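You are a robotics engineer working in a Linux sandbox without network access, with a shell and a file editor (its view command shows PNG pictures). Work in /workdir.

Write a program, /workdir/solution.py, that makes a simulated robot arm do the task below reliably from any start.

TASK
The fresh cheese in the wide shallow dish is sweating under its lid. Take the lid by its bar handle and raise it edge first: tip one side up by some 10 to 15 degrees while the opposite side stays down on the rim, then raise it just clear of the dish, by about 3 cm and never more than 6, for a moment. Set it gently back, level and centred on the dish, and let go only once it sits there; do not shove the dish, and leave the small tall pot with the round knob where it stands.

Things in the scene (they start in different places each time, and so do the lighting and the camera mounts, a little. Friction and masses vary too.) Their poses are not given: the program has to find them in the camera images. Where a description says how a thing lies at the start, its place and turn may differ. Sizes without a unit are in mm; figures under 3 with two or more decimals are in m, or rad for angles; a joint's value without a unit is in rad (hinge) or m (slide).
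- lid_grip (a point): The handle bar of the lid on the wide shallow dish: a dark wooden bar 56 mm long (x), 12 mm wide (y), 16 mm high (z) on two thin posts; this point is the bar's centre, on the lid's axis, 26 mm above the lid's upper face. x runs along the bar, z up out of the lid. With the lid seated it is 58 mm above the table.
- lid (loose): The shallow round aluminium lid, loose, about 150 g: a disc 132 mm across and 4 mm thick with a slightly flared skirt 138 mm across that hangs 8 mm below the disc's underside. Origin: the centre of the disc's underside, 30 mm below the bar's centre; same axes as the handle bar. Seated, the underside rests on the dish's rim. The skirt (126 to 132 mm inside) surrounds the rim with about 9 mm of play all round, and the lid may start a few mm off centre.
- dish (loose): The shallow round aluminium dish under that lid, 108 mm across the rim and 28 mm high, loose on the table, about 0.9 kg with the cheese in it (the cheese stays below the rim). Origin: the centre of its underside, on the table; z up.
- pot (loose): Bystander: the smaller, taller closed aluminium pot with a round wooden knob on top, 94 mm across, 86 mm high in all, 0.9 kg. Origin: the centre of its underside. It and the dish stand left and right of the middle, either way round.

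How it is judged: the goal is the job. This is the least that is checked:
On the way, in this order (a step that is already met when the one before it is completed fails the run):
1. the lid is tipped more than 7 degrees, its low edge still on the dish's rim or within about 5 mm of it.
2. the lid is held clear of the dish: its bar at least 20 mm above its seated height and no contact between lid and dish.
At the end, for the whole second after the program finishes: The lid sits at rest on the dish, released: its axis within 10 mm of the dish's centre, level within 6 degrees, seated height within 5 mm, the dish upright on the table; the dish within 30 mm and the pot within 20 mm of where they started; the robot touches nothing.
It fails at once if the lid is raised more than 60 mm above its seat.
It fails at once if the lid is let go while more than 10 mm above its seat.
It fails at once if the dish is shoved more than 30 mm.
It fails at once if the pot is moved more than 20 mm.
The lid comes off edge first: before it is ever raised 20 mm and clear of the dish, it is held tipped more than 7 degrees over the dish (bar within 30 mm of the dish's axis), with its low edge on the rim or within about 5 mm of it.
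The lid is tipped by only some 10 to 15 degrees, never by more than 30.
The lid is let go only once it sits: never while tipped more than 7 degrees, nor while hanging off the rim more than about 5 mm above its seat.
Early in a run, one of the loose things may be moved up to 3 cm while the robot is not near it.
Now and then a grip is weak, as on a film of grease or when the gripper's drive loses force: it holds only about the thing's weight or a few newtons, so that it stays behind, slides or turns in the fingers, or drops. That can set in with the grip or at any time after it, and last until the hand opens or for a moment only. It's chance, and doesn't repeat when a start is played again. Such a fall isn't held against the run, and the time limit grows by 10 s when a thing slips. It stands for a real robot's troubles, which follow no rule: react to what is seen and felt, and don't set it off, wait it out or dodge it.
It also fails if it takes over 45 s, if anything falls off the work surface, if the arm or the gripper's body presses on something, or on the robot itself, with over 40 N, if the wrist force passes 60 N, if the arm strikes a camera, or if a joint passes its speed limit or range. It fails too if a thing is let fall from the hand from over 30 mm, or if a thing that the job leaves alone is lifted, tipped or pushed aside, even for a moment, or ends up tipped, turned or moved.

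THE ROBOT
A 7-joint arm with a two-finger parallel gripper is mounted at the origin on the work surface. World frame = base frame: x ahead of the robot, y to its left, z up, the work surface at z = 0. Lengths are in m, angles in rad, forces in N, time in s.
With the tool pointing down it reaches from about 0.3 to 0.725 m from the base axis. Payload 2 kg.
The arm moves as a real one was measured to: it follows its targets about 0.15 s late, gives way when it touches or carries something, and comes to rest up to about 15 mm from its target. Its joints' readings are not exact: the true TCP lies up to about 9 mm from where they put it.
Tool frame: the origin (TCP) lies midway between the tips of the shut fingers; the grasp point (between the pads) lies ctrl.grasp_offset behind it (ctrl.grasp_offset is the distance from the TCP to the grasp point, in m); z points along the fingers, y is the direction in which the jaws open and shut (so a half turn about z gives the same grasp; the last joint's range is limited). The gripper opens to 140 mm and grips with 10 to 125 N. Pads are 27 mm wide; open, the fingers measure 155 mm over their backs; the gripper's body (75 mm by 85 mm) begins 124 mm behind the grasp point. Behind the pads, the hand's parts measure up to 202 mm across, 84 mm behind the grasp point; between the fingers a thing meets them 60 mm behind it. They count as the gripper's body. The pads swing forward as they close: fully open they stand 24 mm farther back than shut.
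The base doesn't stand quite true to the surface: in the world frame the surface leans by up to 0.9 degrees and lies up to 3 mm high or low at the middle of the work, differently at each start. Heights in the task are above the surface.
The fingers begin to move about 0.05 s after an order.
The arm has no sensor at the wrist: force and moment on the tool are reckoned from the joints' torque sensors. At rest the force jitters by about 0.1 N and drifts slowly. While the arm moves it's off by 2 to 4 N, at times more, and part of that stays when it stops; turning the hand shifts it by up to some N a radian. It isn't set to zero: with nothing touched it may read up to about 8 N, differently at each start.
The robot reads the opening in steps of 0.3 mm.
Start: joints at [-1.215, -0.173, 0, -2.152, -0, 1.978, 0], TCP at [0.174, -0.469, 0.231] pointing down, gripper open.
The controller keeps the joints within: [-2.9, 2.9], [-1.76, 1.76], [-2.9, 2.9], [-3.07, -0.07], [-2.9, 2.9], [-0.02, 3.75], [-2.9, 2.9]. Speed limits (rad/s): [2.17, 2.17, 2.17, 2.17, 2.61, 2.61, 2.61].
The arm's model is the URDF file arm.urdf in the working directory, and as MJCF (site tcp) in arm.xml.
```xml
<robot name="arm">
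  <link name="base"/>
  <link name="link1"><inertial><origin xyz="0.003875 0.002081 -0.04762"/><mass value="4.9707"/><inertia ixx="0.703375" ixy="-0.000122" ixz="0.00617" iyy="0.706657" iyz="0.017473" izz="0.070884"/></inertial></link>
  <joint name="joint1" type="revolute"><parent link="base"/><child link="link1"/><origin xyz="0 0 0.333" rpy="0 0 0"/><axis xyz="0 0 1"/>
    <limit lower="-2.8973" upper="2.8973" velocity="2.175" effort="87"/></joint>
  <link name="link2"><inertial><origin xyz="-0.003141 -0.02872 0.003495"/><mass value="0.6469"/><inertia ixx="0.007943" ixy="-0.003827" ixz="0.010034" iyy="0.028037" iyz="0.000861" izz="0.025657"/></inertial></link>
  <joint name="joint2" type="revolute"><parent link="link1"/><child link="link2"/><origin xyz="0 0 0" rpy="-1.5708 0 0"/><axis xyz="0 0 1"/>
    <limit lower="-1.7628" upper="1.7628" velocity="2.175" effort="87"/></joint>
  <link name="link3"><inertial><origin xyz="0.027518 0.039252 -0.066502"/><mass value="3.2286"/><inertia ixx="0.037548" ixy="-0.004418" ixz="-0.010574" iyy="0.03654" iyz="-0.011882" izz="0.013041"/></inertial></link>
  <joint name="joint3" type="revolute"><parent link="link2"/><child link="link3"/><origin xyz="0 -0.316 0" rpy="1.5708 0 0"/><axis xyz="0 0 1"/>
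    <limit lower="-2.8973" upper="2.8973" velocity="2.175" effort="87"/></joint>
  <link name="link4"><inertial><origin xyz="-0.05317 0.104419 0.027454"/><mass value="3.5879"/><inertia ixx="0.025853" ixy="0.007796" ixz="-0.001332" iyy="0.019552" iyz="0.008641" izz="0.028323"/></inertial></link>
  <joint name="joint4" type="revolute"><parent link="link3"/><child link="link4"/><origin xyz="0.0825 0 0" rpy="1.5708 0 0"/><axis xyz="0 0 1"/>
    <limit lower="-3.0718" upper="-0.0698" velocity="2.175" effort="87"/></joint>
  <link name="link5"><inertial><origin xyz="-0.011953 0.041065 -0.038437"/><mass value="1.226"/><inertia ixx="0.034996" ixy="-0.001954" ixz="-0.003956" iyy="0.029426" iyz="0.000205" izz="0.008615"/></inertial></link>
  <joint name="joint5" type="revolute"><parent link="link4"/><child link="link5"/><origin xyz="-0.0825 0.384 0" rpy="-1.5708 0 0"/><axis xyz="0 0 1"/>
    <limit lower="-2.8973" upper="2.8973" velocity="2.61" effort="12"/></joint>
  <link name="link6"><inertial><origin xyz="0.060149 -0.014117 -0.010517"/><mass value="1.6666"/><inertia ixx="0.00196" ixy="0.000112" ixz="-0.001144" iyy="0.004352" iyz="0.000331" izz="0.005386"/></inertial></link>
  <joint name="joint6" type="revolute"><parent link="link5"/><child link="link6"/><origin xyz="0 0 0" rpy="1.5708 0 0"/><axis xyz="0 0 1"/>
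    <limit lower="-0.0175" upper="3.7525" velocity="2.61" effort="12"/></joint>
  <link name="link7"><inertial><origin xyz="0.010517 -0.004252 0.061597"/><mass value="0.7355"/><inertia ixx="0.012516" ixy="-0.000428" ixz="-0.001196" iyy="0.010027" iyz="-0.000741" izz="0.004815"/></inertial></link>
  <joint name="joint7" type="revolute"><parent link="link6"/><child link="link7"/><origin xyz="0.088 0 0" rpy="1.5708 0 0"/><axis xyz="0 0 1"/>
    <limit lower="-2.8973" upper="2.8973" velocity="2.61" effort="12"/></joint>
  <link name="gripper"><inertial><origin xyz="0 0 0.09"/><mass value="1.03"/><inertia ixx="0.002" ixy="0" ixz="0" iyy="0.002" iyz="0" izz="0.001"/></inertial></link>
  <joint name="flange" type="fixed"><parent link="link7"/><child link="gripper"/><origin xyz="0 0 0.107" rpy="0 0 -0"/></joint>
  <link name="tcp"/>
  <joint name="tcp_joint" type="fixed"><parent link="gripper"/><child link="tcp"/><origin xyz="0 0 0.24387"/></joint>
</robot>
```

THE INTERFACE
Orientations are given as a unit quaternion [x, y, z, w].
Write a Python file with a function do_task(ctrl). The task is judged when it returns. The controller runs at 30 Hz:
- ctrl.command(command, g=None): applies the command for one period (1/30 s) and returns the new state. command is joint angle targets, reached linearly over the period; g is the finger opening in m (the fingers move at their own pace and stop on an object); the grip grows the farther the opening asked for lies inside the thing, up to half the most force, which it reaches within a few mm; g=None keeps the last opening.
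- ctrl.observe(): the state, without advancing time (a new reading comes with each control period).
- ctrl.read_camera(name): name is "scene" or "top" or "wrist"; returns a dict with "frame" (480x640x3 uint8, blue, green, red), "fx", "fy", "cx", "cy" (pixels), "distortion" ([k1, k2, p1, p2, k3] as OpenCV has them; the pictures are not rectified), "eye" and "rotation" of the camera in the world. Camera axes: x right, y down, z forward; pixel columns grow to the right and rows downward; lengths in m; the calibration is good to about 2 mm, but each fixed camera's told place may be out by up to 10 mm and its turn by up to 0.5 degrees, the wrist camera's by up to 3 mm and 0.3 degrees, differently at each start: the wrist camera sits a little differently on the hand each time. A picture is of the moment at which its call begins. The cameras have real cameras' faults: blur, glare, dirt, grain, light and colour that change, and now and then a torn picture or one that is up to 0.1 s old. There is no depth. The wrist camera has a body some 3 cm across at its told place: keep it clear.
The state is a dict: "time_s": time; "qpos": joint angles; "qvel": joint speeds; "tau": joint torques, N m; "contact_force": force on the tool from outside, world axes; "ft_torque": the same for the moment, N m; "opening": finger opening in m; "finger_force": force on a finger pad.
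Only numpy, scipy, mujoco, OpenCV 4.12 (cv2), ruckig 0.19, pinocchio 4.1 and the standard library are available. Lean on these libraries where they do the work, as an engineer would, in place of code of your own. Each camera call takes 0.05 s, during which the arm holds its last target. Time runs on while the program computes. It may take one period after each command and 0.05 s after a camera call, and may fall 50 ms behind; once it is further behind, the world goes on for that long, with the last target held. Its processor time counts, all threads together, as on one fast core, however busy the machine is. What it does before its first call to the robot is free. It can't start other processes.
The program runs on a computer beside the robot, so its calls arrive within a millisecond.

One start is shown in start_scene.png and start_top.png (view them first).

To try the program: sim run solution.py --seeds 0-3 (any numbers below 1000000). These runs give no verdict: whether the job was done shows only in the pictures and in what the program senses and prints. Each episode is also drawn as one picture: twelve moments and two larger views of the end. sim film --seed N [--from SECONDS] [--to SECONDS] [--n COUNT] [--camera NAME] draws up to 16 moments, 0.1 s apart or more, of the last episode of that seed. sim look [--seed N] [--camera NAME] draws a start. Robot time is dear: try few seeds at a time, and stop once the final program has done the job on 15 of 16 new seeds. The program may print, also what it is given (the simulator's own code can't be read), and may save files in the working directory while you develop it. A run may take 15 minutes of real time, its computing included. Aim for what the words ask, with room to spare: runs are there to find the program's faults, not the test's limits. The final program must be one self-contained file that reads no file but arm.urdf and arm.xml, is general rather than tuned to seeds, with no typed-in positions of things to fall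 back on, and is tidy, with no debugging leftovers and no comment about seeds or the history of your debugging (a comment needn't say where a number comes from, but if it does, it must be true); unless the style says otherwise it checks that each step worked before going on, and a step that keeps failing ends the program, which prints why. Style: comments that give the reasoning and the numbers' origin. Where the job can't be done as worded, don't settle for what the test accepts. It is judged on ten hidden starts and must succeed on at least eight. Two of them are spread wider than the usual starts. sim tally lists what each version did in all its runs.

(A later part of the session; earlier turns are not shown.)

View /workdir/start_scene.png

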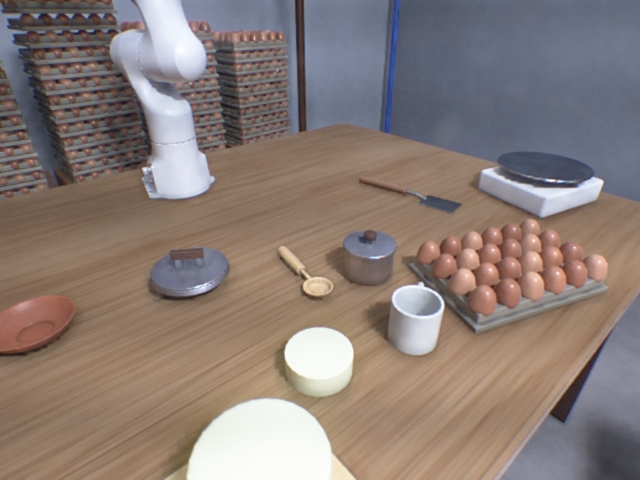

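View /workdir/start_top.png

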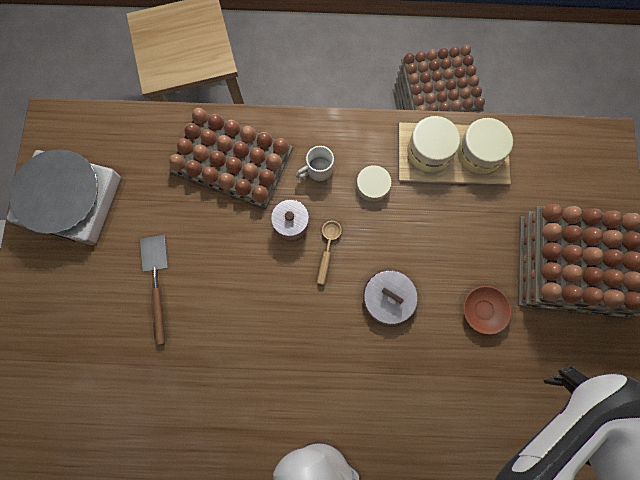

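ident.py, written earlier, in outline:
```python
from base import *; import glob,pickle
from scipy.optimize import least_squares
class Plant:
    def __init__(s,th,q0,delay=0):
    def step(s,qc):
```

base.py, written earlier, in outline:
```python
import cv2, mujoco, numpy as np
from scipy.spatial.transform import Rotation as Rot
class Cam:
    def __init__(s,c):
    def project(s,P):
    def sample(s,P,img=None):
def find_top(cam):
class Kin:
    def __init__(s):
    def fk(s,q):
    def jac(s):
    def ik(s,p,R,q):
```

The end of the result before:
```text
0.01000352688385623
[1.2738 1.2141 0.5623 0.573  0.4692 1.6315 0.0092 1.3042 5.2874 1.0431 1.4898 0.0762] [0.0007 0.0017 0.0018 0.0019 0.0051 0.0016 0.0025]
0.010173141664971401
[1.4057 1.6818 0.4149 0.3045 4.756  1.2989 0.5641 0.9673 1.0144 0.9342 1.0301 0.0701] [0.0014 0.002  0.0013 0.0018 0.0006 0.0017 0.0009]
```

```bash
cd /workdir; cat > tune.py <<'E'
from ident import *
K=Kin()
TH=[np.array([1.27,1.21,.56,.57,.47,1.63,.2,1.3,3,1.04,1.49,.076]),np.array([1.4,1.68,.41,.4,.6,1.3,.4,.97,1,.93,1.03,.07]),np.array([.8,1.,.6,.8,.5,.9,.3,1,1,1,1,.1])]
def traj(xy,yaw):
    q=np.array([0,0,0,-2.1,0,2,0.]); out=[]; P=[]
    def pose(a,h):
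        R=down(yaw); piv=np.r_[xy,.028]+.054*R[:,1]; Q=Rot.from_rotvec(-a*R[:,0]*-1).as_matrix()
        p=piv+Q@(np.r_[xy,.043]-piv); 
        if p[2]<.042: Q=Q.T; p=piv+Q@(np.r_[xy,.043]-piv)
        return p+[0,0,h],Q@R
    keys=[(0,.08,0),(0,0,1.5),(0,0,1),(.22,0,2),(.22,0,.6),(.22,.02,1),(0,.03,1.2),(0,.03,1),(0,0,2),(0,0,.5)]
    for k0,k1 in zip(keys,keys[1:]):
        n=int(k1[2]*30)
        for i in range(1,n+1):
            u=i/n; s=u**3*(10-15*u+6*u*u); p,R=pose(k0[0]+(k1[0]-k0[0])*s,k0[1]+(k1[1]-k0[1])*s); q=K.ik(p,R,q); out.append(q)
    return np.array(out)
TR=[traj([.56,.2],.9),traj([.42,-.13],-1.2),traj([.62,-.2],-.3)]
def run(kp,ki,lead,dl,ff=0,kd=0):
    E=[];A=[]
    for th in TH:
      for T in TR:
        P=Plant(th,T[0]); q=T[0].copy(); I=np.zeros(7); qp=q
        for i in range(1,len(T)):
            r=T[max(0,i-1-dl)]; e=r-q; I=np.clip(I+ki*DT*e,-.04,.04); v=(T[i]-T[i-1])/DT
            c=T[i]+lead*v+kp*e+I+ff*np.array([.008,.01,.008,.013,.008,.017,.012])*np.tanh(v/.01)-kd*((q-qp)/DT-(r-T[max(0,i-2-dl)])/DT); qp=q
            q=P.step(c); p,R=K.fk(q); p2,R2=K.fk(T[max(0,i-dl)])
            if i>45: E.append(np.abs(p-p2)*1000); A.append(np.degrees(Rot.from_matrix(R@R2.T).magnitude()))
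    print(kp,ki,lead,dl,ff,kd,'rms',np.sqrt(np.mean(np.square(E),0)),'max',np.max(E,0),np.max(A).round(2))
for a in [(0,0,0,4),(0,3,0,4),(1,4,0,4),(2,6,0,4),(3,8,0,4),(2,10,0,4),(4,10,0,4),(2,6,0,5),(2,6,0,4,.7),(1,4,0,4,1),(2,6,0,4,1),(3,8,0,4,.7,.1),(4,12,0,4,.7,.2),(5,15,0,4,0,.3),(2,6,0,5,.7)]: run(*a)
E
python tune.py
```

```text
0 0 0 4 0 0 rms [2.0967 1.1511 3.0596] max [5.7775 4.1814 6.6307] 3.09
0 3 0 4 0 0 rms [1.5209 1.2562 2.5389] max [ 5.994   8.7764 11.1845] 2.45
1 4 0 4 0 0 rms [0.7136 0.6818 1.2528] max [3.2682 4.947  8.1921] 1.81
2 6 0 4 0 0 rms [0.8085 1.0445 1.3347] max [3.0512 7.4171 9.5936] 1.51
3 8 0 4 0 0 rms [473.4126 301.3243 366.8708] max [1681.9702 1243.7105 1335.7535] 179.96
2 10 0 4 0 0 rms [55.0184 63.6655 25.0636] max [821.1975 623.4957 237.9549] 84.22
4 10 0 4 0 0 rms [593.2933 357.7667 461.7929] max [1666.39   1233.9668 1336.4635] 179.9
2 6 0 5 0 0 rms [0.7923 1.0751 1.1785] max [3.3778 5.3711 6.992 ] 1.31
2 6 0 4 0.7 0 rms [0.9185 0.9422 1.1473] max [3.7208 5.11   5.7553] 1.25
1 4 0 4 1 0 rms [1.2592 1.2166 1.2073] max [4.1884 7.0905 5.9281] 1.37
2 6 0 4 1 0 rms [1.0266 1.3317 1.3127] max [4.0136 7.6171 6.1175] 1.38
3 8 0 4 0.7 0.1 rms [15.9966 26.5882  7.7109] max [185.8448 357.3603 139.7467] 41.76
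4 12 0 4 0.7 0.2 rms [528.4116 317.6573 425.0523] max [1639.891  1250.9936 1323.2974] 179.94
5 15 0 4 0 0.3 rms [620.3908 345.047  461.8506] max [1603.6909 1194.4381 1332.4454] 179.97
2 6 0 5 0.7 0 rms [0.9302 1.2393 1.162 ] max [3.9322 7.49   5.3592] 1.33
```

```bash
cd /workdir; sed -i '$d' tune.py; cat >> tune.py <<'E'
for a in [(1,4,0,5),(1,4,0,6),(1,3,0,5,.4),(1,3,0,6,.4),(1,3,0,6,.7),(1,2,0,6,.7),(.7,2,0,6,.7),(1,2,0,5,.7),(1,3,0,7,.5),(1,2,0,6,.9),(1,3,.05,5,.5),(1.3,3,0,6,.6),(1,1.5,0,6,.7)]: run(*a)
E
python tune.py
```

```text
1 4 0 5 0 0 rms [0.6693 0.6154 1.0531] max [3.1138 3.7044 7.2767] 1.47
1 4 0 6 0 0 rms [0.6512 0.5871 0.896 ] max [3.1355 3.6683 4.0266] 1.45
1 3 0 5 0.4 0 rms [0.8812 0.8195 0.998 ] max [3.6167 4.5415 4.5675] 1.63
1 3 0 6 0.4 0 rms [0.8207 0.7868 1.1284] max [3.3944 4.289  4.352 ] 1.31
1 3 0 6 0.7 0 rms [0.9907 0.9791 1.4187] max [3.6294 5.7627 4.6978] 1.12
1 2 0 6 0.7 0 rms [1.0687 0.9867 1.5348] max [4.1772 5.5061 4.3272] 1.22
0.7 2 0 6 0.7 0 rms [1.2223 1.1412 1.7418] max [5.0176 6.5305 4.8028] 1.23
1 2 0 5 0.7 0 rms [1.1002 0.9901 1.2793] max [4.0563 5.4557 4.0923] 1.48
1 3 0 7 0.5 0 rms [0.8512 0.8251 1.396 ] max [3.4891 4.5501 5.6461] 1.03
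1 2 0 6 0.9 0 rms [1.2049 1.1342 1.7724] max [4.142  6.4875 5.083 ] 1.12
1 3 0.05 5 0.5 0 rms [0.8764 0.8218 1.2415] max [3.218 4.726 4.489] 1.09
1.3 3 0 6 0.6 0 rms [0.8292 0.7982 1.2117] max [3.045  4.0165 4.4665] 1.06
1 1.5 0 6 0.7 0 rms [1.1256 0.9883 1.5854] max [4.3248 5.2588 4.1284] 1.23
```

```bash
cd /workdir; cat > part1.py <<'E'
"""Air the cheese: raise the dish's lid edge first, hold it clear, set it back.

The top camera finds the lid roughly. The wrist camera then measures its pose relative
to the hand, so the errors of the joint readings cancel, and keeps watching it while it
is held. The bar is gripped across its flat sides and tipped about its own length, so
that the pads' shape, not their friction, carries the tipping moment.

Lengths are in m, angles in rad, forces in N. Poses are 4x4 matrices.
"""
from collections import deque

import cv2
import mujoco
import numpy as np
from scipy.ndimage import gaussian_filter1d, map_coordinates
from scipy.optimize import least_squares
from scipy.spatial.transform import Rotation

# Sizes from the task. The lid's origin is the centre of the disc's underside.
DISC_RADIUS, DISC_TOP = 0.066, 0.004
BAR_HALF, BAR_HEIGHT = np.array([0.028, 0.006, 0.008]), 0.030
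RIM_RADIUS, RIM_HEIGHT = 0.054, 0.028
PAD_HALF_WIDTH = 0.0135
PERIOD = 1 / 30


class Failure(Exception):
    """A step that keeps failing; it ends the program."""


# ------------------------------------------------------------------------- poses

def pose(position=(0, 0, 0), rotvec=(0, 0, 0)):
    T = np.eye(4)
    T[:3, :3] = Rotation.from_rotvec(rotvec).as_matrix()
    T[:3, 3] = position
    return T


def apply(T, points):
    return points @ T[:3, :3].T + T[:3, 3]


def rotvec_between(A, B):
    """The turn from A to B, in the axes of the frame that both are given in."""
    return Rotation.from_matrix(B[:3, :3] @ A[:3, :3].T).as_rotvec()


def nudged(T, shift, rotvec=(0, 0, 0)):
    """T shifted, and turned about its own origin, in the axes of its parent frame."""
    out = pose(T[:3, 3] + shift, rotvec)
    out[:3, :3] = out[:3, :3] @ T[:3, :3]
    return out


def blend(A, B, s):
    return nudged(A, s * (B[:3, 3] - A[:3, 3]), s * rotvec_between(A, B))


def tilt(T, reference=np.eye(4)):
    return np.arccos(np.clip(T[:3, 2] @ reference[:3, 2], -1, 1))


def yaw(T):
    return np.arctan2(T[1, 0], T[0, 0])


def levelled(T):
    return pose(T[:3, 3], (0, 0, yaw(T)))


# ------------------------------------------------------------------------ vision

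class View:
    """An undistorted picture with its camera's pose."""

    def __init__(self, shot):
        self.K = np.array([[shot["fx"], 0, shot["cx"]], [0, shot["fy"], shot["cy"]], [0, 0, 1.0]])
        self.image = cv2.undistort(shot["frame"], self.K, np.array(shot["distortion"], float))
        self.pose = pose(shot["eye"], Rotation.from_quat(shot["rotation"]).as_rotvec())

    def matrix(self):
        return self.K @ np.linalg.inv(self.pose)[:3]

    def project(self, points):
        h = apply(self.matrix(), points)
        return h[..., :2] / h[..., 2:]

    def plan(self, corner, cells, step, z):
        """The picture laid on the level plane at z: columns along x, rows along y."""
        grid = np.array([[step, 0, corner[0]], [0, step, corner[1]], [0, 0, z], [0, 0, 1]])
        return cv2.warpPerspective(cv2.GaussianBlur(self.image, (0, 0), 0.7), self.matrix() @ grid,
                                   tuple(cells), flags=cv2.INTER_LINEAR | cv2.WARP_INVERSE_MAP)


def search_lid(view, centre, half_size):
    """Rough pose and score of the best 'grey disc with a dark bar' in a rectangle.

    Differences of log brightness are ratios, which the lighting hardly changes. Each
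    test takes its weakest part, so a knob, a cheese or a mug can't pass for the lid.
    """
    step = 0.003                                    # about one pixel of the top camera
    span = np.arange(-28, 29) * step                # templates reach 18 mm past the disc
    half = np.asarray(half_size) + span[-1]
    corner, cells = np.asarray(centre) - half, (2 * half / step).astype(int)
    disc, bar = (np.log(view.plan(corner, cells, step, RIM_HEIGHT + z).astype(np.float32) + 12)
                 for z in (DISC_TOP, BAR_HEIGHT + BAR_HALF[2] / 2))
    x, y = np.meshgrid(span, span)
    r = np.hypot(x, y)

    def contrast(image, high, low):
        return cv2.filter2D(image, -1, (high / high.sum() - low / low.sum()).astype(np.float32))

    # Aluminium is bluer than the wood round it. One sector may border on another thing.
    blueness = disc[..., 0] - disc[..., 2]
    sector = np.floor(np.arctan2(y, x) / (np.pi / 3)) % 6
    inside, outside = (r > 0.045) & (r < 0.062), (r > 0.072) & (r < 0.084)
    disc_score = np.sort([contrast(blueness, inside & (sector == k), outside & (sector == k))
                          for k in range(6)], axis=0)[1]

    # Both halves of the bar are darker in blue than the lid on both sides of them.
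    angles, blue = np.radians(np.arange(0, 180, 10)), np.ascontiguousarray(bar[..., 0])
    bar_scores = []
    for a in angles:
        u, v = x * np.cos(a) + y * np.sin(a), y * np.cos(a) - x * np.sin(a)
        halves = [(end * u > 0.010) & (end * u < 0.027) for end in (-1, 1)]
        bar_scores.append(np.min([contrast(blue, h & (side * v > 0.011) & (side * v < 0.030),
                                           h & (abs(v) < 0.005))
                                  for h in halves for side in (-1, 1)], axis=0))
    bar_scores = np.array(bar_scores)

    score = disc_score.clip(0) * bar_scores.max(axis=0).clip(0)
    edge = len(span) // 2
    inner = score[edge:-edge, edge:-edge]
    row, col = np.add(np.unravel_index(inner.argmax(), inner.shape), edge)
    position = np.r_[corner + step * np.array([col, row]), RIM_HEIGHT]
    return pose(position, (0, 0, angles[bar_scores[:, row, col].argmax()])), score[row, col]


def lid_outline(eye):
    """Points on the disc's upper edge and the bar's silhouette as seen from eye, in the
    lid's frame; for each the direction towards the aluminium; and which are the bar's."""
    a = np.linspace(0, 2 * np.pi, 90, endpoint=False)
    radial = np.c_[np.cos(a), np.sin(a), 0 * a]
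    points, towards = [DISC_RADIUS * radial + (0, 0, DISC_TOP)], [-radial]
    for axis, count in ((0, 4), (1, 18)):
        for side in (-1, 1):
            normal = side * np.eye(3)[axis]
            edge = np.zeros((count, 3))
            edge[:, axis] = side * BAR_HALF[axis]
            edge[:, 1 - axis] = np.linspace(-1, 1, count) * (BAR_HALF[1 - axis] - 0.003)
            # A face that is turned to the eye shows down to its lower edge.
            edge[:, 2] = BAR_HEIGHT + BAR_HALF[2] * (-1 if eye @ normal > BAR_HALF[axis] else 1)
            points.append(edge)
            towards.append(np.tile(normal, (count, 1)))
    points = np.vstack(points)
    return points, np.vstack(towards), np.arange(len(points)) >= len(a)


def find_edges(image, pixels, normals, reach):
    """Offset in pixels to the steepest rise along each normal, and that rise."""
    offsets = np.arange(-reach - 1, reach + 1.01, 0.25)
    lines = pixels[:, None] + offsets[:, None] * normals[:, None]
    profiles = map_coordinates(image, (lines[..., 1], lines[..., 0]), order=1)
    slope = gaussian_filter1d(profiles, 3, axis=1, order=1, mode="nearest")[:, 4:-4] * 4
    return offsets[4:-4][slope.argmax(axis=1)], slope.max(axis=1)


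def fit_lid(view, guess, opening, reaches):
    """Fit the lid's outline to a wrist picture. The view and the poses are in the tool
    frame. Returns None unless most of the visible outline lies on edges."""
    image = view.image.astype(np.float32)
    # Bright on aluminium; dark on the table, the bar, the skirt's reflections and the fingers.
    metal = cv2.GaussianBlur(image[..., 0] - 0.5 * image[..., 2], (0, 0), 0.8)
    eye, lid = view.pose[:3, 3], guess
    for reach in reaches:
        points, towards, on_bar = lid_outline(apply(np.linalg.inv(lid), eye))
        # Leave out what is behind the fingers, going by where a ray passes their tips.
        rays = apply(lid, points) - eye
        passing = eye - rays * (eye[2] / rays[:, 2:])
        free = (passing[:, 0] < -PAD_HALF_WIDTH - 0.003) | (abs(passing[:, 1]) < opening / 2 - 0.012)
        points, towards, on_bar = points[free], towards[free], on_bar[free]
        if (~on_bar).sum() < 25 or on_bar.sum() < 4:
            return None
        pixels = view.project(apply(lid, points))
        normals = view.project(apply(lid, points + 0.001 * towards)) - pixels
        normals /= np.linalg.norm(normals, axis=1, keepdims=True)
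        offsets, rise = find_edges(metal, pixels, normals, reach)
        edges = pixels + offsets[:, None] * normals
        clear = rise > 1.5                          # grey levels a pixel: more than grain gives

        def misfit(x, start=lid):
            moved = nudged(start, x[:3] * 0.001, np.radians(x[3:]))
            return ((view.project(apply(moved, points)) - edges) * normals).sum(axis=1)

        # The weak pull to the last pose (x in mm and degrees) only fixes what isn't seen.
        x = least_squares(lambda x: np.r_[misfit(x)[clear], 0.03 * x[:3], 0.15 * x[3:]], np.zeros(6),
                          loss="cauchy", f_scale=max(0.7, reach / 5), max_nfev=8, ftol=1e-3).x
        lid = nudged(lid, x[:3] * 0.001, np.radians(x[3:]))
    good = clear & (abs(misfit(x)) < 1.5)
    #DBG
    return lid if good[~on_bar].mean() > 0.75 and good[on_bar].mean() > 0.5 else None
E
cat > vt.py <<'E'
import glob,pickle,time
src=open('part1.py').read().replace('#DBG','global DBG; DBG=(pixels,edges,good,on_bar,rise,misfit(x))'); exec(src)
from base import Kin
np.set_printoptions(linewidth=200,suppress=True,precision=2)
K=Kin(); rows=[]
for f in sorted(glob.glob('d/p1*')):
    D=pickle.load(open(f,'rb')); t=time.time(); L,sc=search_lid(View(D['top']),(.5,0),(.25,.42)); print(L[:3,3],np.degrees(yaw(L)),sc,time.time()-t); row=[]
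    for P in D['pics']:
        p,R=K.fk(P['s']['qpos']); T=np.eye(4); T[:3,:3]=R; T[:3,3]=p
        v=View(P['wrist']); t=time.time(); L2,sc=search_lid(v,L[:2,3],(.06,.06)); t1=time.time()-t
        if P['s']['opening']<.03: L2=W
        v.pose=np.linalg.inv(T)@v.pose; t=time.time(); H=fit_lid(v,np.linalg.inv(T)@L2,P['s']['opening'],(9,4,3)); t=time.time()-t
        px,e,g,b,rise,m=DBG
        if H is not None: W=T@H
        print('  ',H is not None,round(sc,2),L2[:2,3]*1000,W[:3,3]*1000,np.degrees([yaw(W),W[0,2],W[1,2]]),g[~b].mean().round(2),g[b].mean().round(2),b.sum(),np.percentile(rise,[10,50]),m[g].std().round(2),round(t1,3),round(t,3))
        im=cv2.resize(v.image,None,fx=2,fy=2)
        for q,k in zip(e,g): cv2.circle(im,tuple((q*2+.5).round().astype(int)),2,(0,200,0) if k else (0,0,255),-1)
        row.append(im[260:760,400:880])
    rows.append(np.hstack(row))
cv2.imwrite('m.png',np.vstack(rows))
E
python vt.py
```

View /workdir/m.png

```text
[ 0.41 -0.12  0.03] 119.99999999999999 0.335209 0.30662035942077637
   True 0.17 [ 412. -150.] [ 411.43 -150.65   29.06] [117.7   -0.16   2.03] 1.0 0.91 44 [13.03 18.58] 0.23 0.085 0.012
   True 0.12 [ 412. -150.] [ 412.07 -149.34   28.93] [117.75  -0.42   1.95] 1.0 0.91 44 [12.68 16.56] 0.25 0.094 0.012
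   True 0.11 [ 412. -147.] [ 412.62 -148.33   28.87] [117.94  -0.7    1.78] 1.0 0.91 44 [12.45 16.62] 0.29 0.095 0.011
   False 0.03 [ 412.62 -148.33] [ 412.62 -148.33   28.87] [117.94  -0.7    1.78] 1.0 0.91 44 [12.45 16.62] 0.29 0.082 0.001
[0.56 0.22 0.03] 19.999999999999996 0.37670252 0.295795202255249
   True 0.13 [556. 213.] [555.42 211.55  29.15] [24.86 -1.26 -0.17] 1.0 0.9 39 [11.25 17.  ] 0.22 0.079 0.017
   True 0.03 [544. 216.] [554.36 211.97  34.02] [21.87 -0.32  0.2 ] 1.0 0.61 33 [ 1.76 10.58] 0.37 0.077 0.019
   False 0.03 [544. 216.] [554.36 211.97  34.02] [21.87 -0.32  0.2 ] 1.0 0.5 34 [ 0.39 10.8 ] 0.3 0.078 0.017
   True 0.02 [554.36 211.97] [554.74 213.32  29.54] [25.13 -0.2   0.07] 1.0 0.88 16 [ 5.83 11.26] 0.24 0.077 0.011
[0.56 0.19 0.03] 150.0 0.12462205 0.2994542121887207
   True 0.06 [562. 183.] [562.99 183.24  35.84] [144.9   -2.91   1.03] 1.0 0.84 44 [16.92 21.02] 0.4 0.086 0.014
   True 0.07 [568. 180.] [562.92 184.6   34.94] [144.91  -2.8    0.87] 1.0 0.88 43 [16.21 21.79] 0.46 0.089 0.015
   True 0.08 [562. 186.] [562.96 185.66  34.15] [144.93  -2.86   0.5 ] 0.96 0.84 44 [14.82 22.64] 0.5 0.089 0.012
   True 0.08 [562.96 185.66] [562.06 185.82  34.4 ] [145.39   5.65  -2.54] 1.0 0.75 8 [17.45 22.89] 0.43 0.088 0.014
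[ 0.58 -0.24  0.03] 40.0 0.253344 0.29404187202453613
   True 0.15 [ 577. -249.] [ 581.4  -250.69   26.59] [44.04 -1.67  0.47] 1.0 0.9 41 [12.34 19.21] 0.25 0.079 0.016
   True 0.12 [ 577. -249.] [ 581.56 -249.63   26.77] [43.79 -1.53  0.31] 1.0 0.9 39 [12.13 18.81] 0.23 0.08 0.014
   True 0.16 [ 580. -246.] [ 581.81 -248.74   27.  ] [43.98 -1.63  0.09] 1.0 0.95 37 [10.41 18.21] 0.32 0.088 0.015
   True 0.16 [ 581.81 -248.74] [ 581.52 -248.88   27.05] [44.52  2.26  4.23] 1.0 1.0 19 [11.37 18.38] 0.36 0.092 0.012
```

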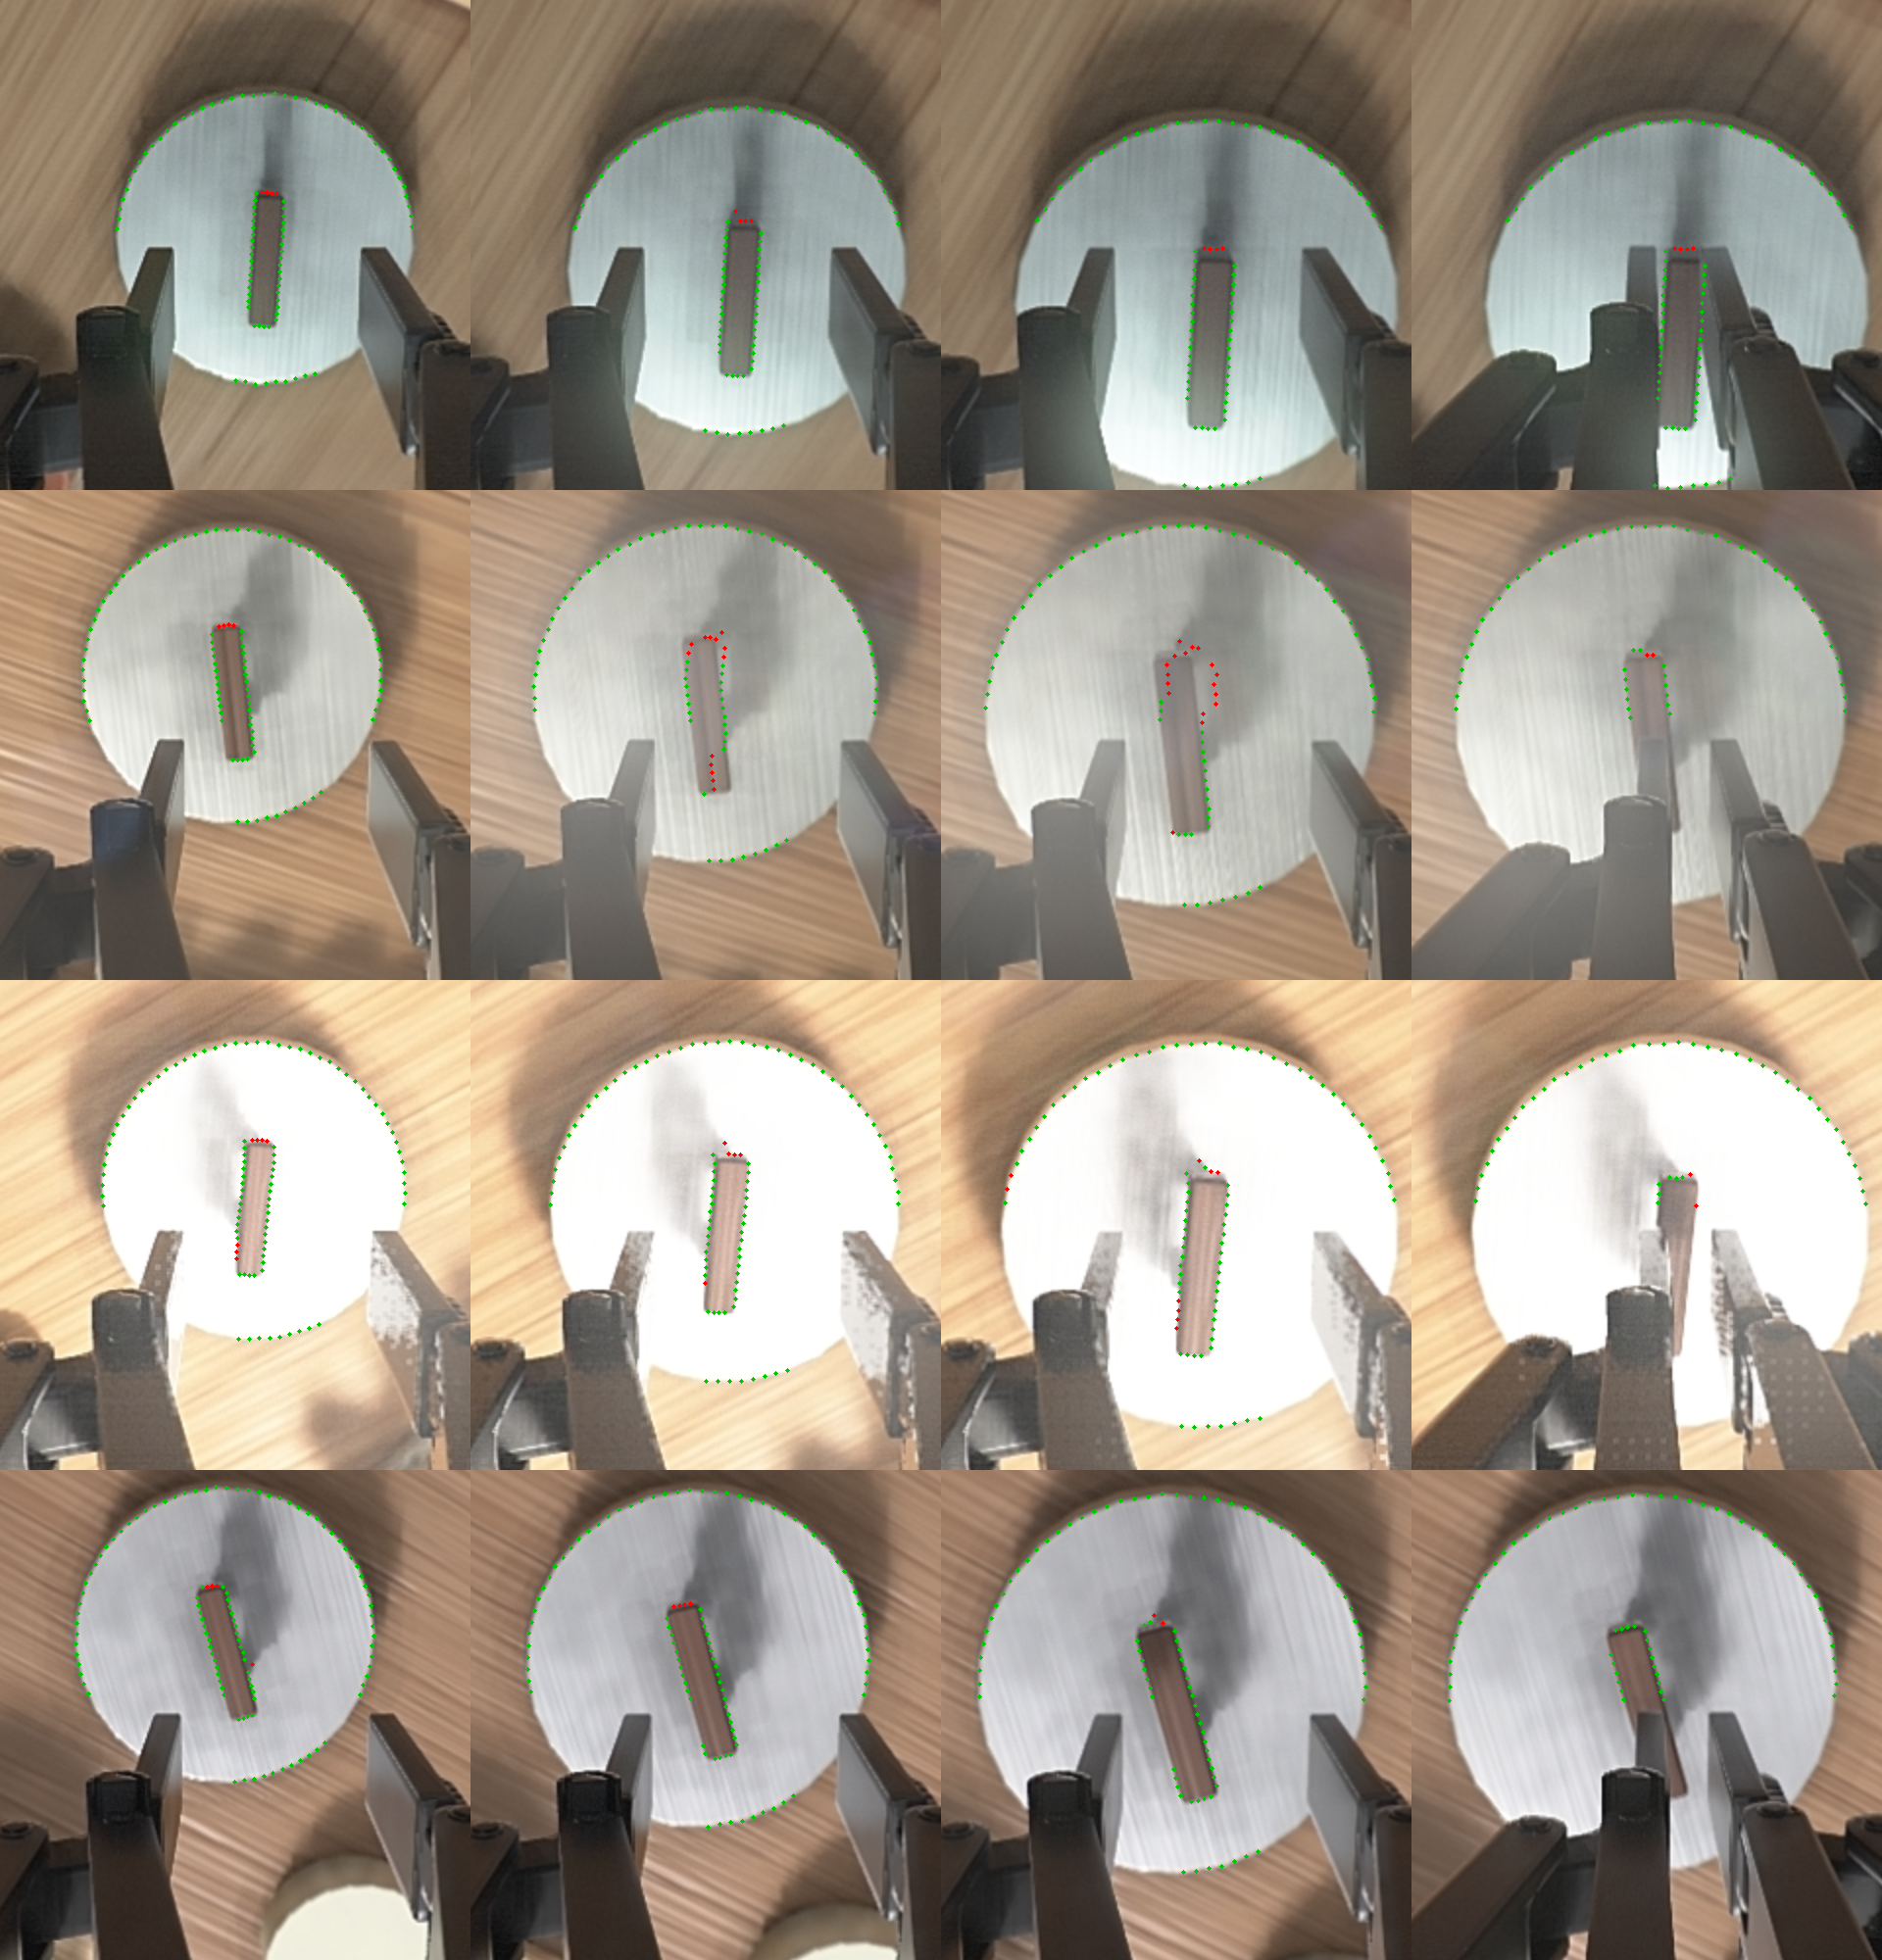

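```bash
cd /workdir; python - <<'E'
s=open('part1.py').read()
s=s[:s.index('def search_lid')]
s+='''class PlanSearch:
    """Template searches for the lid in a rectangle of the table.

    They work on log brightness: its differences are ratios, which lighting hardly changes.
    """
    STEP = 0.003                                    # about one pixel of the top camera
    MARGIN = 28                                     # cells: templates reach 18 mm past the disc

    def __init__(self, view, centre, half_size):
        half = np.asarray(half_size) + self.MARGIN * self.STEP
        self.corner, cells = np.asarray(centre) - half, (2 * half / self.STEP).astype(int)
        self.disc, self.bar = (
            np.log(view.plan(self.corner, cells, self.STEP, RIM_HEIGHT + z).astype(np.float32) + 12)
            for z in (DISC_TOP, BAR_HEIGHT + BAR_HALF[2] / 2))
        span = np.arange(-self.MARGIN, self.MARGIN + 1) * self.STEP
        self.x, self.y = np.meshgrid(span, span)

    def contrast(self, image, high, low):
        m = self.MARGIN
        kernel = (high / high.sum() - low / low.sum()).astype(np.float32)
        return cv2.filter2D(image, -1, kernel)[m:-m, m:-m]

    def disc_scores(self):
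        """How much bluer a disc is than the wood round it, for each of six sectors."""
        r = np.hypot(self.x, self.y)
        sector = np.floor(np.arctan2(self.y, self.x) / (np.pi / 3)) % 6
        inside, outside = (r > 0.050) & (r < 0.064), (r > 0.069) & (r < 0.084)
        blueness = self.disc[..., 0] - self.disc[..., 2]
        return np.array([self.contrast(blueness, inside & (sector == k), outside & (sector == k))
                         for k in range(6)])

    def bar_score(self, angle):
        """How much darker a bar is than its flanks. The worst of its four half sides
        counts, so that a round knob gets nothing."""
        u = self.x * np.cos(angle) + self.y * np.sin(angle)
        v = self.y * np.cos(angle) - self.x * np.sin(angle)
        halves = [(end * u > 0.010) & (end * u < 0.027) for end in (-1, 1)]
        blue = np.ascontiguousarray(self.bar[..., 0])
        return np.min([self.contrast(blue, half & (side * v > 0.011) & (side * v < 0.030),
                                     half & (abs(v) < 0.005))
                       for half in halves for side in (-1, 1)], axis=0)

    def best(self, score):
        """The best cell, and the origin of a lid that is seated there."""
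        cell = np.unravel_index(score.argmax(), score.shape)
        return cell, np.r_[self.corner + self.STEP * (np.array(cell[::-1]) + self.MARGIN), RIM_HEIGHT]


def find_lid_from_top(view):
    """Rough pose of the best grey disc with a dark bar within the arm's reach, or None."""
    search = PlanSearch(view, centre=(0.5, 0.0), half_size=(0.25, 0.45))
    angles = np.radians(np.arange(0, 180, 10))
    bars = np.array([search.bar_score(a) for a in angles])
    disc = np.sort(search.disc_scores(), axis=0)[1]     # one sector may border on another thing
    score = disc.clip(0) * bars.max(axis=0).clip(0)
    cell, position = search.best(score)
    #DBGTOP
    if score[cell] < 0.03:
        return None
    return pose(position, (0, 0, angles[bars[:, cell[0], cell[1]].argmax()]))


def lid_outline():
    """Points on the upper edges of the disc and of the bar, in the lid's frame; for each
    the direction towards the aluminium; and which are the bar's. (The bar's flanks are
    seen at a grazing angle and mirror the lid, so its upper face is what stands out.)"""
    a = np.linspace(0, 2 * np.pi, 90, endpoint=False)
    radial = np.c_[np.cos(a), np.sin(a), 0 * a]
    points, towards = [DISC_RADIUS * radial + (0, 0, DISC_TOP)], [-radial]
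    for axis, count in ((0, 5), (1, 20)):
        for side in (-1, 1):
            edge = np.full((count, 3), BAR_HEIGHT + BAR_HALF[2])
            edge[:, axis] = side * BAR_HALF[axis]
            edge[:, 1 - axis] = np.linspace(-1, 1, count) * (BAR_HALF[1 - axis] - 0.003)
            points.append(edge)
            towards.append(np.tile(side * np.eye(3)[axis], (count, 1)))
    points = np.vstack(points)
    return points, np.vstack(towards), np.arange(len(points)) >= len(a)


OUTLINE, TOWARDS_METAL, ON_BAR = lid_outline()


class WristFit:
    """Fits the lid's outline to the edges in a wrist picture, all in the tool frame."""

    def __init__(self, view, opening):
        self.view, self.opening = view, opening
        image = view.image.astype(np.float32)
        # Bright on aluminium; dark on the table, the bar and the fingers.
        self.metal = cv2.GaussianBlur(image[..., 0] - 0.5 * image[..., 2], (0, 0), 0.8)

    def visible(self, lid):
        """Which outline points the fingers don't hide, going by where their rays pass the
        fingertips' plane. Tips, knuckles and links were outlined in wrist pictures."""
        eye = self.view.pose[:3, 3]
        rays = apply(lid, OUTLINE) - eye
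        x, y, _ = (eye - rays * (eye[2] / rays[:, 2:])).T
        out = abs(y) - self.opening / 2
        return (out < -0.012) | (x < np.select([out < 0.014, out < 0.028], [-0.017, -0.003], 0.008))

    def edges(self, lid, chosen, reach):
        """The steepest rise towards metal within reach pixels of each chosen point: its
        place, its normal and its steepness in grey levels a pixel."""
        pixels = self.view.project(apply(lid, OUTLINE[chosen]))
        normals = self.view.project(apply(lid, (OUTLINE + 0.001 * TOWARDS_METAL)[chosen])) - pixels
        normals /= np.linalg.norm(normals, axis=1, keepdims=True)
        offsets = np.arange(-reach - 1, reach + 1.01, 0.25)
        lines = pixels[:, None] + offsets[:, None] * normals[:, None]
        profiles = map_coordinates(self.metal, (lines[..., 1], lines[..., 0]), order=1)
        slope = 4 * gaussian_filter1d(profiles, 3, axis=1, order=1, mode="nearest")[:, 4:-4]
        return pixels + offsets[4:-4][slope.argmax(axis=1), None] * normals, normals, slope.max(axis=1)

    def refine(self, guess, reaches, pull, use_bar=True):
        """The fitted pose, or None unless most of the visible outline lies on edges.

        pull holds the fit to the guess in what the picture leaves open: pixels of misfit
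        for each mm that the bar moves and each degree that it turns, on the tool's axes.
        """
        bar, x = guess @ BAR, np.zeros(6)

        def lid_at(x):
            return nudged(bar, 0.001 * x[:3], np.radians(x[3:])) @ np.linalg.inv(BAR)

        def misfit(x):
            return ((self.view.project(apply(lid_at(x), OUTLINE[chosen])) - edges) * normals).sum(axis=1)

        def residuals(x):
            # Scaled so that least squares on them is the Cauchy loss; the pull stays quadratic.
            m = misfit(x)[sharp] / scale
            return np.r_[scale * np.sign(m) * np.sqrt(np.log1p(m * m)), pull * x]

        for reach in reaches:
            chosen = self.visible(lid_at(x)) & (use_bar | ~ON_BAR)
            if (chosen & ~ON_BAR).sum() < 25:
                return None
            edges, normals, steepness = self.edges(lid_at(x), chosen, reach)
            sharp, scale = steepness > 1.5, max(0.7, reach / 4)
            x = least_squares(residuals, x, max_nfev=8, ftol=1e-3).x
        good, on_bar = sharp & (abs(misfit(x)) < 1.5), ON_BAR[chosen]
        #DBG
        if good[~on_bar].mean() < 0.75 or good[on_bar].sum() < 0.5 * on_bar.sum():
            return None
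        return lid_at(x)

    def free_lid(self, rough):
        """The pose of a lid that lies about at rough, whatever way its bar points."""
        disc = self.refine(rough, (12, 5), np.array([0.02, 0.02, 0.05, 2, 2, 2]), use_bar=False)
        if disc is None:
            return None

        def bar_sharpness(lid):
            chosen = self.visible(lid) & ON_BAR
            return np.sqrt(self.edges(lid, chosen, 4)[2].clip(0)).sum() / max(chosen.sum(), 20)

        turned = [disc @ pose(rotvec=(0, 0, a)) for a in np.radians(np.arange(-90, 90, 4))]
        return self.refine(max(turned, key=bar_sharpness), (6, 3, 3), np.repeat([0.03, 0.2], 3))
'''
s=s.replace('''def levelled(T):
    return pose(T[:3, 3], (0, 0, yaw(T)))
''','''def levelled(T):
    return pose(T[:3, 3], (0, 0, yaw(T)))


BAR = pose((0, 0, BAR_HEIGHT))                      # the bar's centre in the lid's frame
''')
open('part1.py','w').write(s)
E
cat > vt.py <<'E'
import glob,pickle,time
src=open('part1.py').read().replace('#DBGTOP','s2=score.copy(); s2[max(0,cell[0]-20):cell[0]+20,max(0,cell[1]-20):cell[1]+20]=0; print(score[cell],s2.max())').replace('#DBG','global DBG; DBG=(edges,good,on_bar,steepness,misfit(x))'); exec(src)
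from base import Kin
np.set_printoptions(linewidth=200,suppress=True,precision=2)
K=Kin(); rows=[]
if __name__=='__main__':
  for f in sorted(glob.glob('d/p1*')):
    D=pickle.load(open(f,'rb')); t=time.time(); L=find_lid_from_top(View(D['top'])); print(L[:3,3],np.degrees(yaw(L)),time.time()-t); row=[]
    for P in D['pics'][:3]:
        p,R=K.fk(P['s']['qpos']); T=np.eye(4); T[:3,:3]=R; T[:3,3]=p
        v=View(P['wrist']); t=time.time(); S=PlanSearch(v,L[:2,3],(.07,.07)); L2=pose(S.best(S.disc_scores().mean(0))[1],(0,0,yaw(L)));t1=time.time()-t
        v.pose=np.linalg.inv(T)@v.pose; t=time.time(); H=WristFit(v,P['s']['opening']).free_lid(np.linalg.inv(T)@L2); t=time.time()-t
        e,g,b,rise,m=DBG
        if H is not None: W=T@H
        print('  ',H is not None,L2[:2,3]*1000,W[:3,3]*1000,np.degrees([yaw(W),W[0,2],W[1,2]]),g[~b].mean().round(2),g[b].mean().round(2),b.sum(),np.percentile(rise,[10,50]),m[g].std().round(2),round(t1,3),round(t,3))
E
python vt.py
cat > part2.py <<'E'


# --------------------------------------------------------------------------- arm

class Arm:
    """Follows tool poses closely in spite of the joints' friction."""

    # The arm is soft and friction stops it up to 0.03 rad short, so a PI loop on the joint
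    # readings is added. It compares them with the reference of LAG ago, to leave the
    # arm's own delay alone. In a model fitted to the arm's motion, twice this P rang.
    LAG, P, I, MAX_TRIM = 0.2, 1.0, 4.0, 0.05
    MAX_FORCE = 25                                  # well short of the 40 and 60 N allowed

    def __init__(self, ctrl):
        self.ctrl = ctrl
        self.model = mujoco.MjModel.from_xml_path("arm.xml")
        self.data = mujoco.MjData(self.model)
        self.state = ctrl.observe()
        self.q = np.array(self.state["qpos"])
        self.target = self.forward(self.q)
        self.trim = np.zeros(7)
        self.past = deque([(self.time, self.q)], maxlen=15)
        self.forces = deque([self.state["contact_force"]], maxlen=4)
        self.resting_force = self.force
        self.grip = None

    @property
    def time(self):
        return self.state["time_s"]

    @property
    def tool(self):
        return self.forward(self.state["qpos"])

    @property
    def force(self):
        return np.mean(self.forces, axis=0)

    def forward(self, q):
        self.data.qpos[:] = q
        mujoco.mj_kinematics(self.model, self.data)
        T, site = np.eye(4), self.data.site("tcp")
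        T[:3, :3], T[:3, 3] = site.xmat.reshape(3, 3), site.xpos
        return T

    def inverse(self, T, q):
        """Damped least squares; the spare freedom keeps joint 3 near zero."""
        J = np.zeros((6, 7))
        for _ in range(80):
            now = self.forward(q)
            error = np.r_[T[:3, 3] - now[:3, 3], rotvec_between(now, T)]
            if abs(error).max() < 2e-5:
                break
            mujoco.mj_comPos(self.model, self.data)
            mujoco.mj_jacSite(self.model, self.data, J[:3], J[3:], self.model.site("tcp").id)
            J_inv = J.T @ np.linalg.inv(J @ J.T + 1e-5 * np.eye(6))
            dq = J_inv @ error - (np.eye(7) - J_inv @ J)[:, 2] * 0.1 * q[2]
            q = np.clip(q + dq * min(1, 0.3 / abs(dq).max()), *(self.model.jnt_range.T + [[0.1], [-0.1]]))
        if abs(error).max() > 0.002:
            raise Failure("the lid is out of the arm's reach")
        return q

    def step(self, q, feedback=1.0):
        """One control period towards the reference q."""
        self.state = self.ctrl.observe()
        times, references = zip(*self.past)
        due = [np.interp(self.time - self.LAG, times, joint) for joint in np.transpose(references)]
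        error = feedback * (due - self.state["qpos"])
        self.trim = np.clip(self.trim + self.I * PERIOD * error, -self.MAX_TRIM, self.MAX_TRIM)
        self.state = self.ctrl.command(q + self.P * error + self.trim, self.grip)
        self.q = q
        self.past.append((self.time, q))
        self.forces.append(self.state["contact_force"])

    def follow(self, path, seconds, stop=None):
        """Follow the tool poses path(0..1) with minimum jerk. False if stop() cut it short."""
        for s in smooth_steps(seconds):
            self.target = path(s)
            self.step(self.inverse(self.target, self.q))
            if np.linalg.norm(self.force - self.resting_force) > self.MAX_FORCE:
                raise Failure("the hand pressed hard on something")
            if stop and stop():
                return False
        return True

    def move(self, goal, seconds, stop=None):
        start = self.target
        return self.follow(lambda s: blend(start, goal, s), seconds, stop)

    def hold(self, seconds, stop=None):
        return self.move(self.target, seconds, stop)

    def swing(self, goal):
        """A long move in joint space, at half the joints' speed limits at most. The PI
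        loop stays off: it is tuned for slow moves."""
        start, end = self.q, self.inverse(goal, self.q)
        for s in smooth_steps(max(1.5, 1.875 * abs(end - start).max() / 1.1)):
            self.step(start + s * (end - start), feedback=0)
        self.target = goal

    def picture(self, name):
        shot = self.ctrl.read_camera(name)
        self.state = self.ctrl.observe()
        return View(shot)


def smooth_steps(seconds):
    u = np.linspace(0, 1, max(1, round(seconds / PERIOD)) + 1)[1:]
    return u ** 3 * (10 - 15 * u + 6 * u * u)
E
cat > probe2_tail.py <<'E'

import pickle
class Rec:
    def __init__(s,c): s.c=c; s.log=[]; s.pics=[]; s.grasp_offset=c.grasp_offset
    def observe(s): return s.c.observe()
    def command(s,q,g=None): st=s.c.command(q,g); s.log.append((np.array(q),g,st)); return st
    def read_camera(s,n): st=s.c.observe(); c=s.c.read_camera(n); s.pics.append((n,st,c)); return c
def do_task(ctrl):
    np.set_printoptions(linewidth=200,suppress=True,precision=1)
    ctrl=Rec(ctrl); arm=Arm(ctrl); inv=np.linalg.inv
    mount=inv(arm.tool)@arm.picture('wrist').pose
    L=find_lid_from_top(arm.picture('top')); az=np.arctan2(L[1,3],L[0,3]); L=pose(L[:3,3],(0,0,az+(yaw(L)-az+np.pi/2)%np.pi-np.pi/2))
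    name=f'd/p2_{L[0,3]:.3f}_{L[1,3]:.3f}.pkl'
    hand=lambda h:pose((0,0,h),(np.pi,0,0))
    def rep(t):
        T=arm.tool; print(t,round(arm.time,1),'err',(T-arm.target)[:3,3]*1000,np.degrees(rotvec_between(arm.target,T)),'F',arm.force,round(arm.state['opening']*1000,1),round(arm.state['finger_force'],1))
    def show(W): print('    lid',W[:3,3]*1000,np.degrees([yaw(W),W[0,2],W[1,2]]))
    def look(L):
        v=arm.picture('wrist'); T=arm.tool; S=PlanSearch(v,L[:2,3],(.07,.07)); L2=pose(S.best(S.disc_scores().mean(0))[1],(0,0,yaw(L)))
        v.pose=mount; W=T@WristFit(v,arm.state['opening']).free_lid(inv(T)@L2); show(W); return W
    arm.grip=.07; arm.swing(L@hand(.2)); arm.hold(.4); rep('hover'); L=levelled(look(L))
    arm.move(L@hand(.07),1.3); arm.hold(.5); rep('low'); L=levelled(look(L))
    arm.grip=.045; arm.move(L@hand(.015),1.3); arm.hold(.6); rep('at'); look(L)
    for g in np.linspace(.045,0,20): arm.grip=g; arm.hold(PERIOD)
    arm.hold(.5); rep('grip'); H=inv(arm.tool)@L; G=arm.tool
    def held(t):
        rep(t); v=arm.picture('wrist'); v.pose=mount; h=WristFit(v,arm.state['opening']).refine(H,(9,4,3),np.array([.03,.03,.03,.3,.15,.5])); arm.picture('scene')
        if h is not None: show(arm.tool@h); print('    inhand',(h@BAR)[:3,3]*1000,np.degrees(rotvec_between(H,h)))
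    held('grip')
    def tip(s): return L@pose((0,RIM_RADIUS,-.001*s))@pose(rotvec=(-s*np.radians(12.5),0,0))@pose((0,-RIM_RADIUS,0))@inv(H)
    for k in range(1): arm.follow(tip,2)
    arm.hold(.5); held('tip')
    arm.move(nudged(G,(0,0,.032)),1.8); arm.hold(.5); held('up'); arm.hold(.3); held('up')
    arm.move(nudged(G,(0,0,.010)),1.2); arm.hold(.3); held('mid')
    for z in np.arange(.010,-.004,-.00025):
        arm.move(nudged(G,(0,0,z)),PERIOD)
        if round(z/.00025)%3==0: print(round(z*1000,1),round((arm.tool-G)[2,3]*1000,2),arm.force)
    held('down'); arm.move(arm.tool,.2); arm.grip=.045; arm.hold(.6); rep('open'); arm.move(L@hand(.07),1.2); arm.hold(.3); look(L)
    pickle.dump(dict(log=ctrl.log,pics=ctrl.pics,L=L,H=H,mount=mount),open(name,'wb'))
E
cat part1.py part2.py probe2_tail.py > probe2.py
```

```text
0.32261294 0.033793833
[ 0.41 -0.12  0.03] 119.99999999999999 0.32209014892578125
   True [ 411. -151.] [ 411.33 -150.68   29.2 ] [117.82   0.01   1.81] 1.0 1.0 50 [13.32 18.69] 0.21 0.008 0.031
   True [ 411. -151.] [ 411.85 -149.39   29.28] [117.95  -0.05   1.56] 1.0 1.0 50 [12.85 16.65] 0.24 0.008 0.026
   True [ 411. -148.] [ 412.23 -148.38   29.59] [117.95  -0.07   1.47] 1.0 1.0 50 [13.39 16.69] 0.29 0.008 0.027
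0.35471314 0.023417396
[0.56 0.22 0.03] 19.999999999999996 0.2985672950744629
   True [555. 212.] [555.43 211.52  29.2 ] [24.8  -1.35 -0.21] 1.0 1.0 44 [11.35 17.01] 0.24 0.007 0.027
   True [555. 212.] [555.05 212.49  29.2 ] [24.93 -1.45 -0.39] 1.0 1.0 40 [ 5.49 10.95] 0.33 0.008 0.029
   True [555. 212.] [554.75 213.2   29.34] [24.95 -1.39 -0.46] 1.0 0.89 37 [ 5.41 11.1 ] 0.3 0.007 0.029
0.11743455 0.063602366
[0.56 0.19 0.03] 150.0 0.32863736152648926
   True [564. 182.] [562.94 183.23  36.39] [145.07  -1.9    0.67] 1.0 0.98 50 [17.19 21.13] 0.41 0.008 0.033
   True [564. 182.] [562.82 184.48  35.76] [144.76  -1.93   0.69] 1.0 1.0 48 [16.9  21.41] 0.47 0.008 0.034
   True [564. 185.] [562.74 185.44  35.68] [144.85  -1.38   0.18] 1.0 0.78 49 [15.17 22.79] 0.42 0.008 0.036
0.23935705 0.062289402
[ 0.58 -0.24  0.03] 40.0 0.316664457321167
   True [ 582. -250.] [ 581.38 -250.71   26.57] [43.95 -1.79  0.37] 1.0 1.0 47 [12.95 19.35] 0.22 0.008 0.03
   True [ 582. -250.] [ 581.58 -249.66   26.84] [43.75 -1.56  0.3 ] 1.0 1.0 44 [12.46 18.83] 0.25 0.009 0.032
   True [ 582. -250.] [ 581.84 -248.75   27.23] [43.9  -1.35  0.44] 1.0 1.0 41 [11.51 18.44] 0.31 0.009 0.029
```

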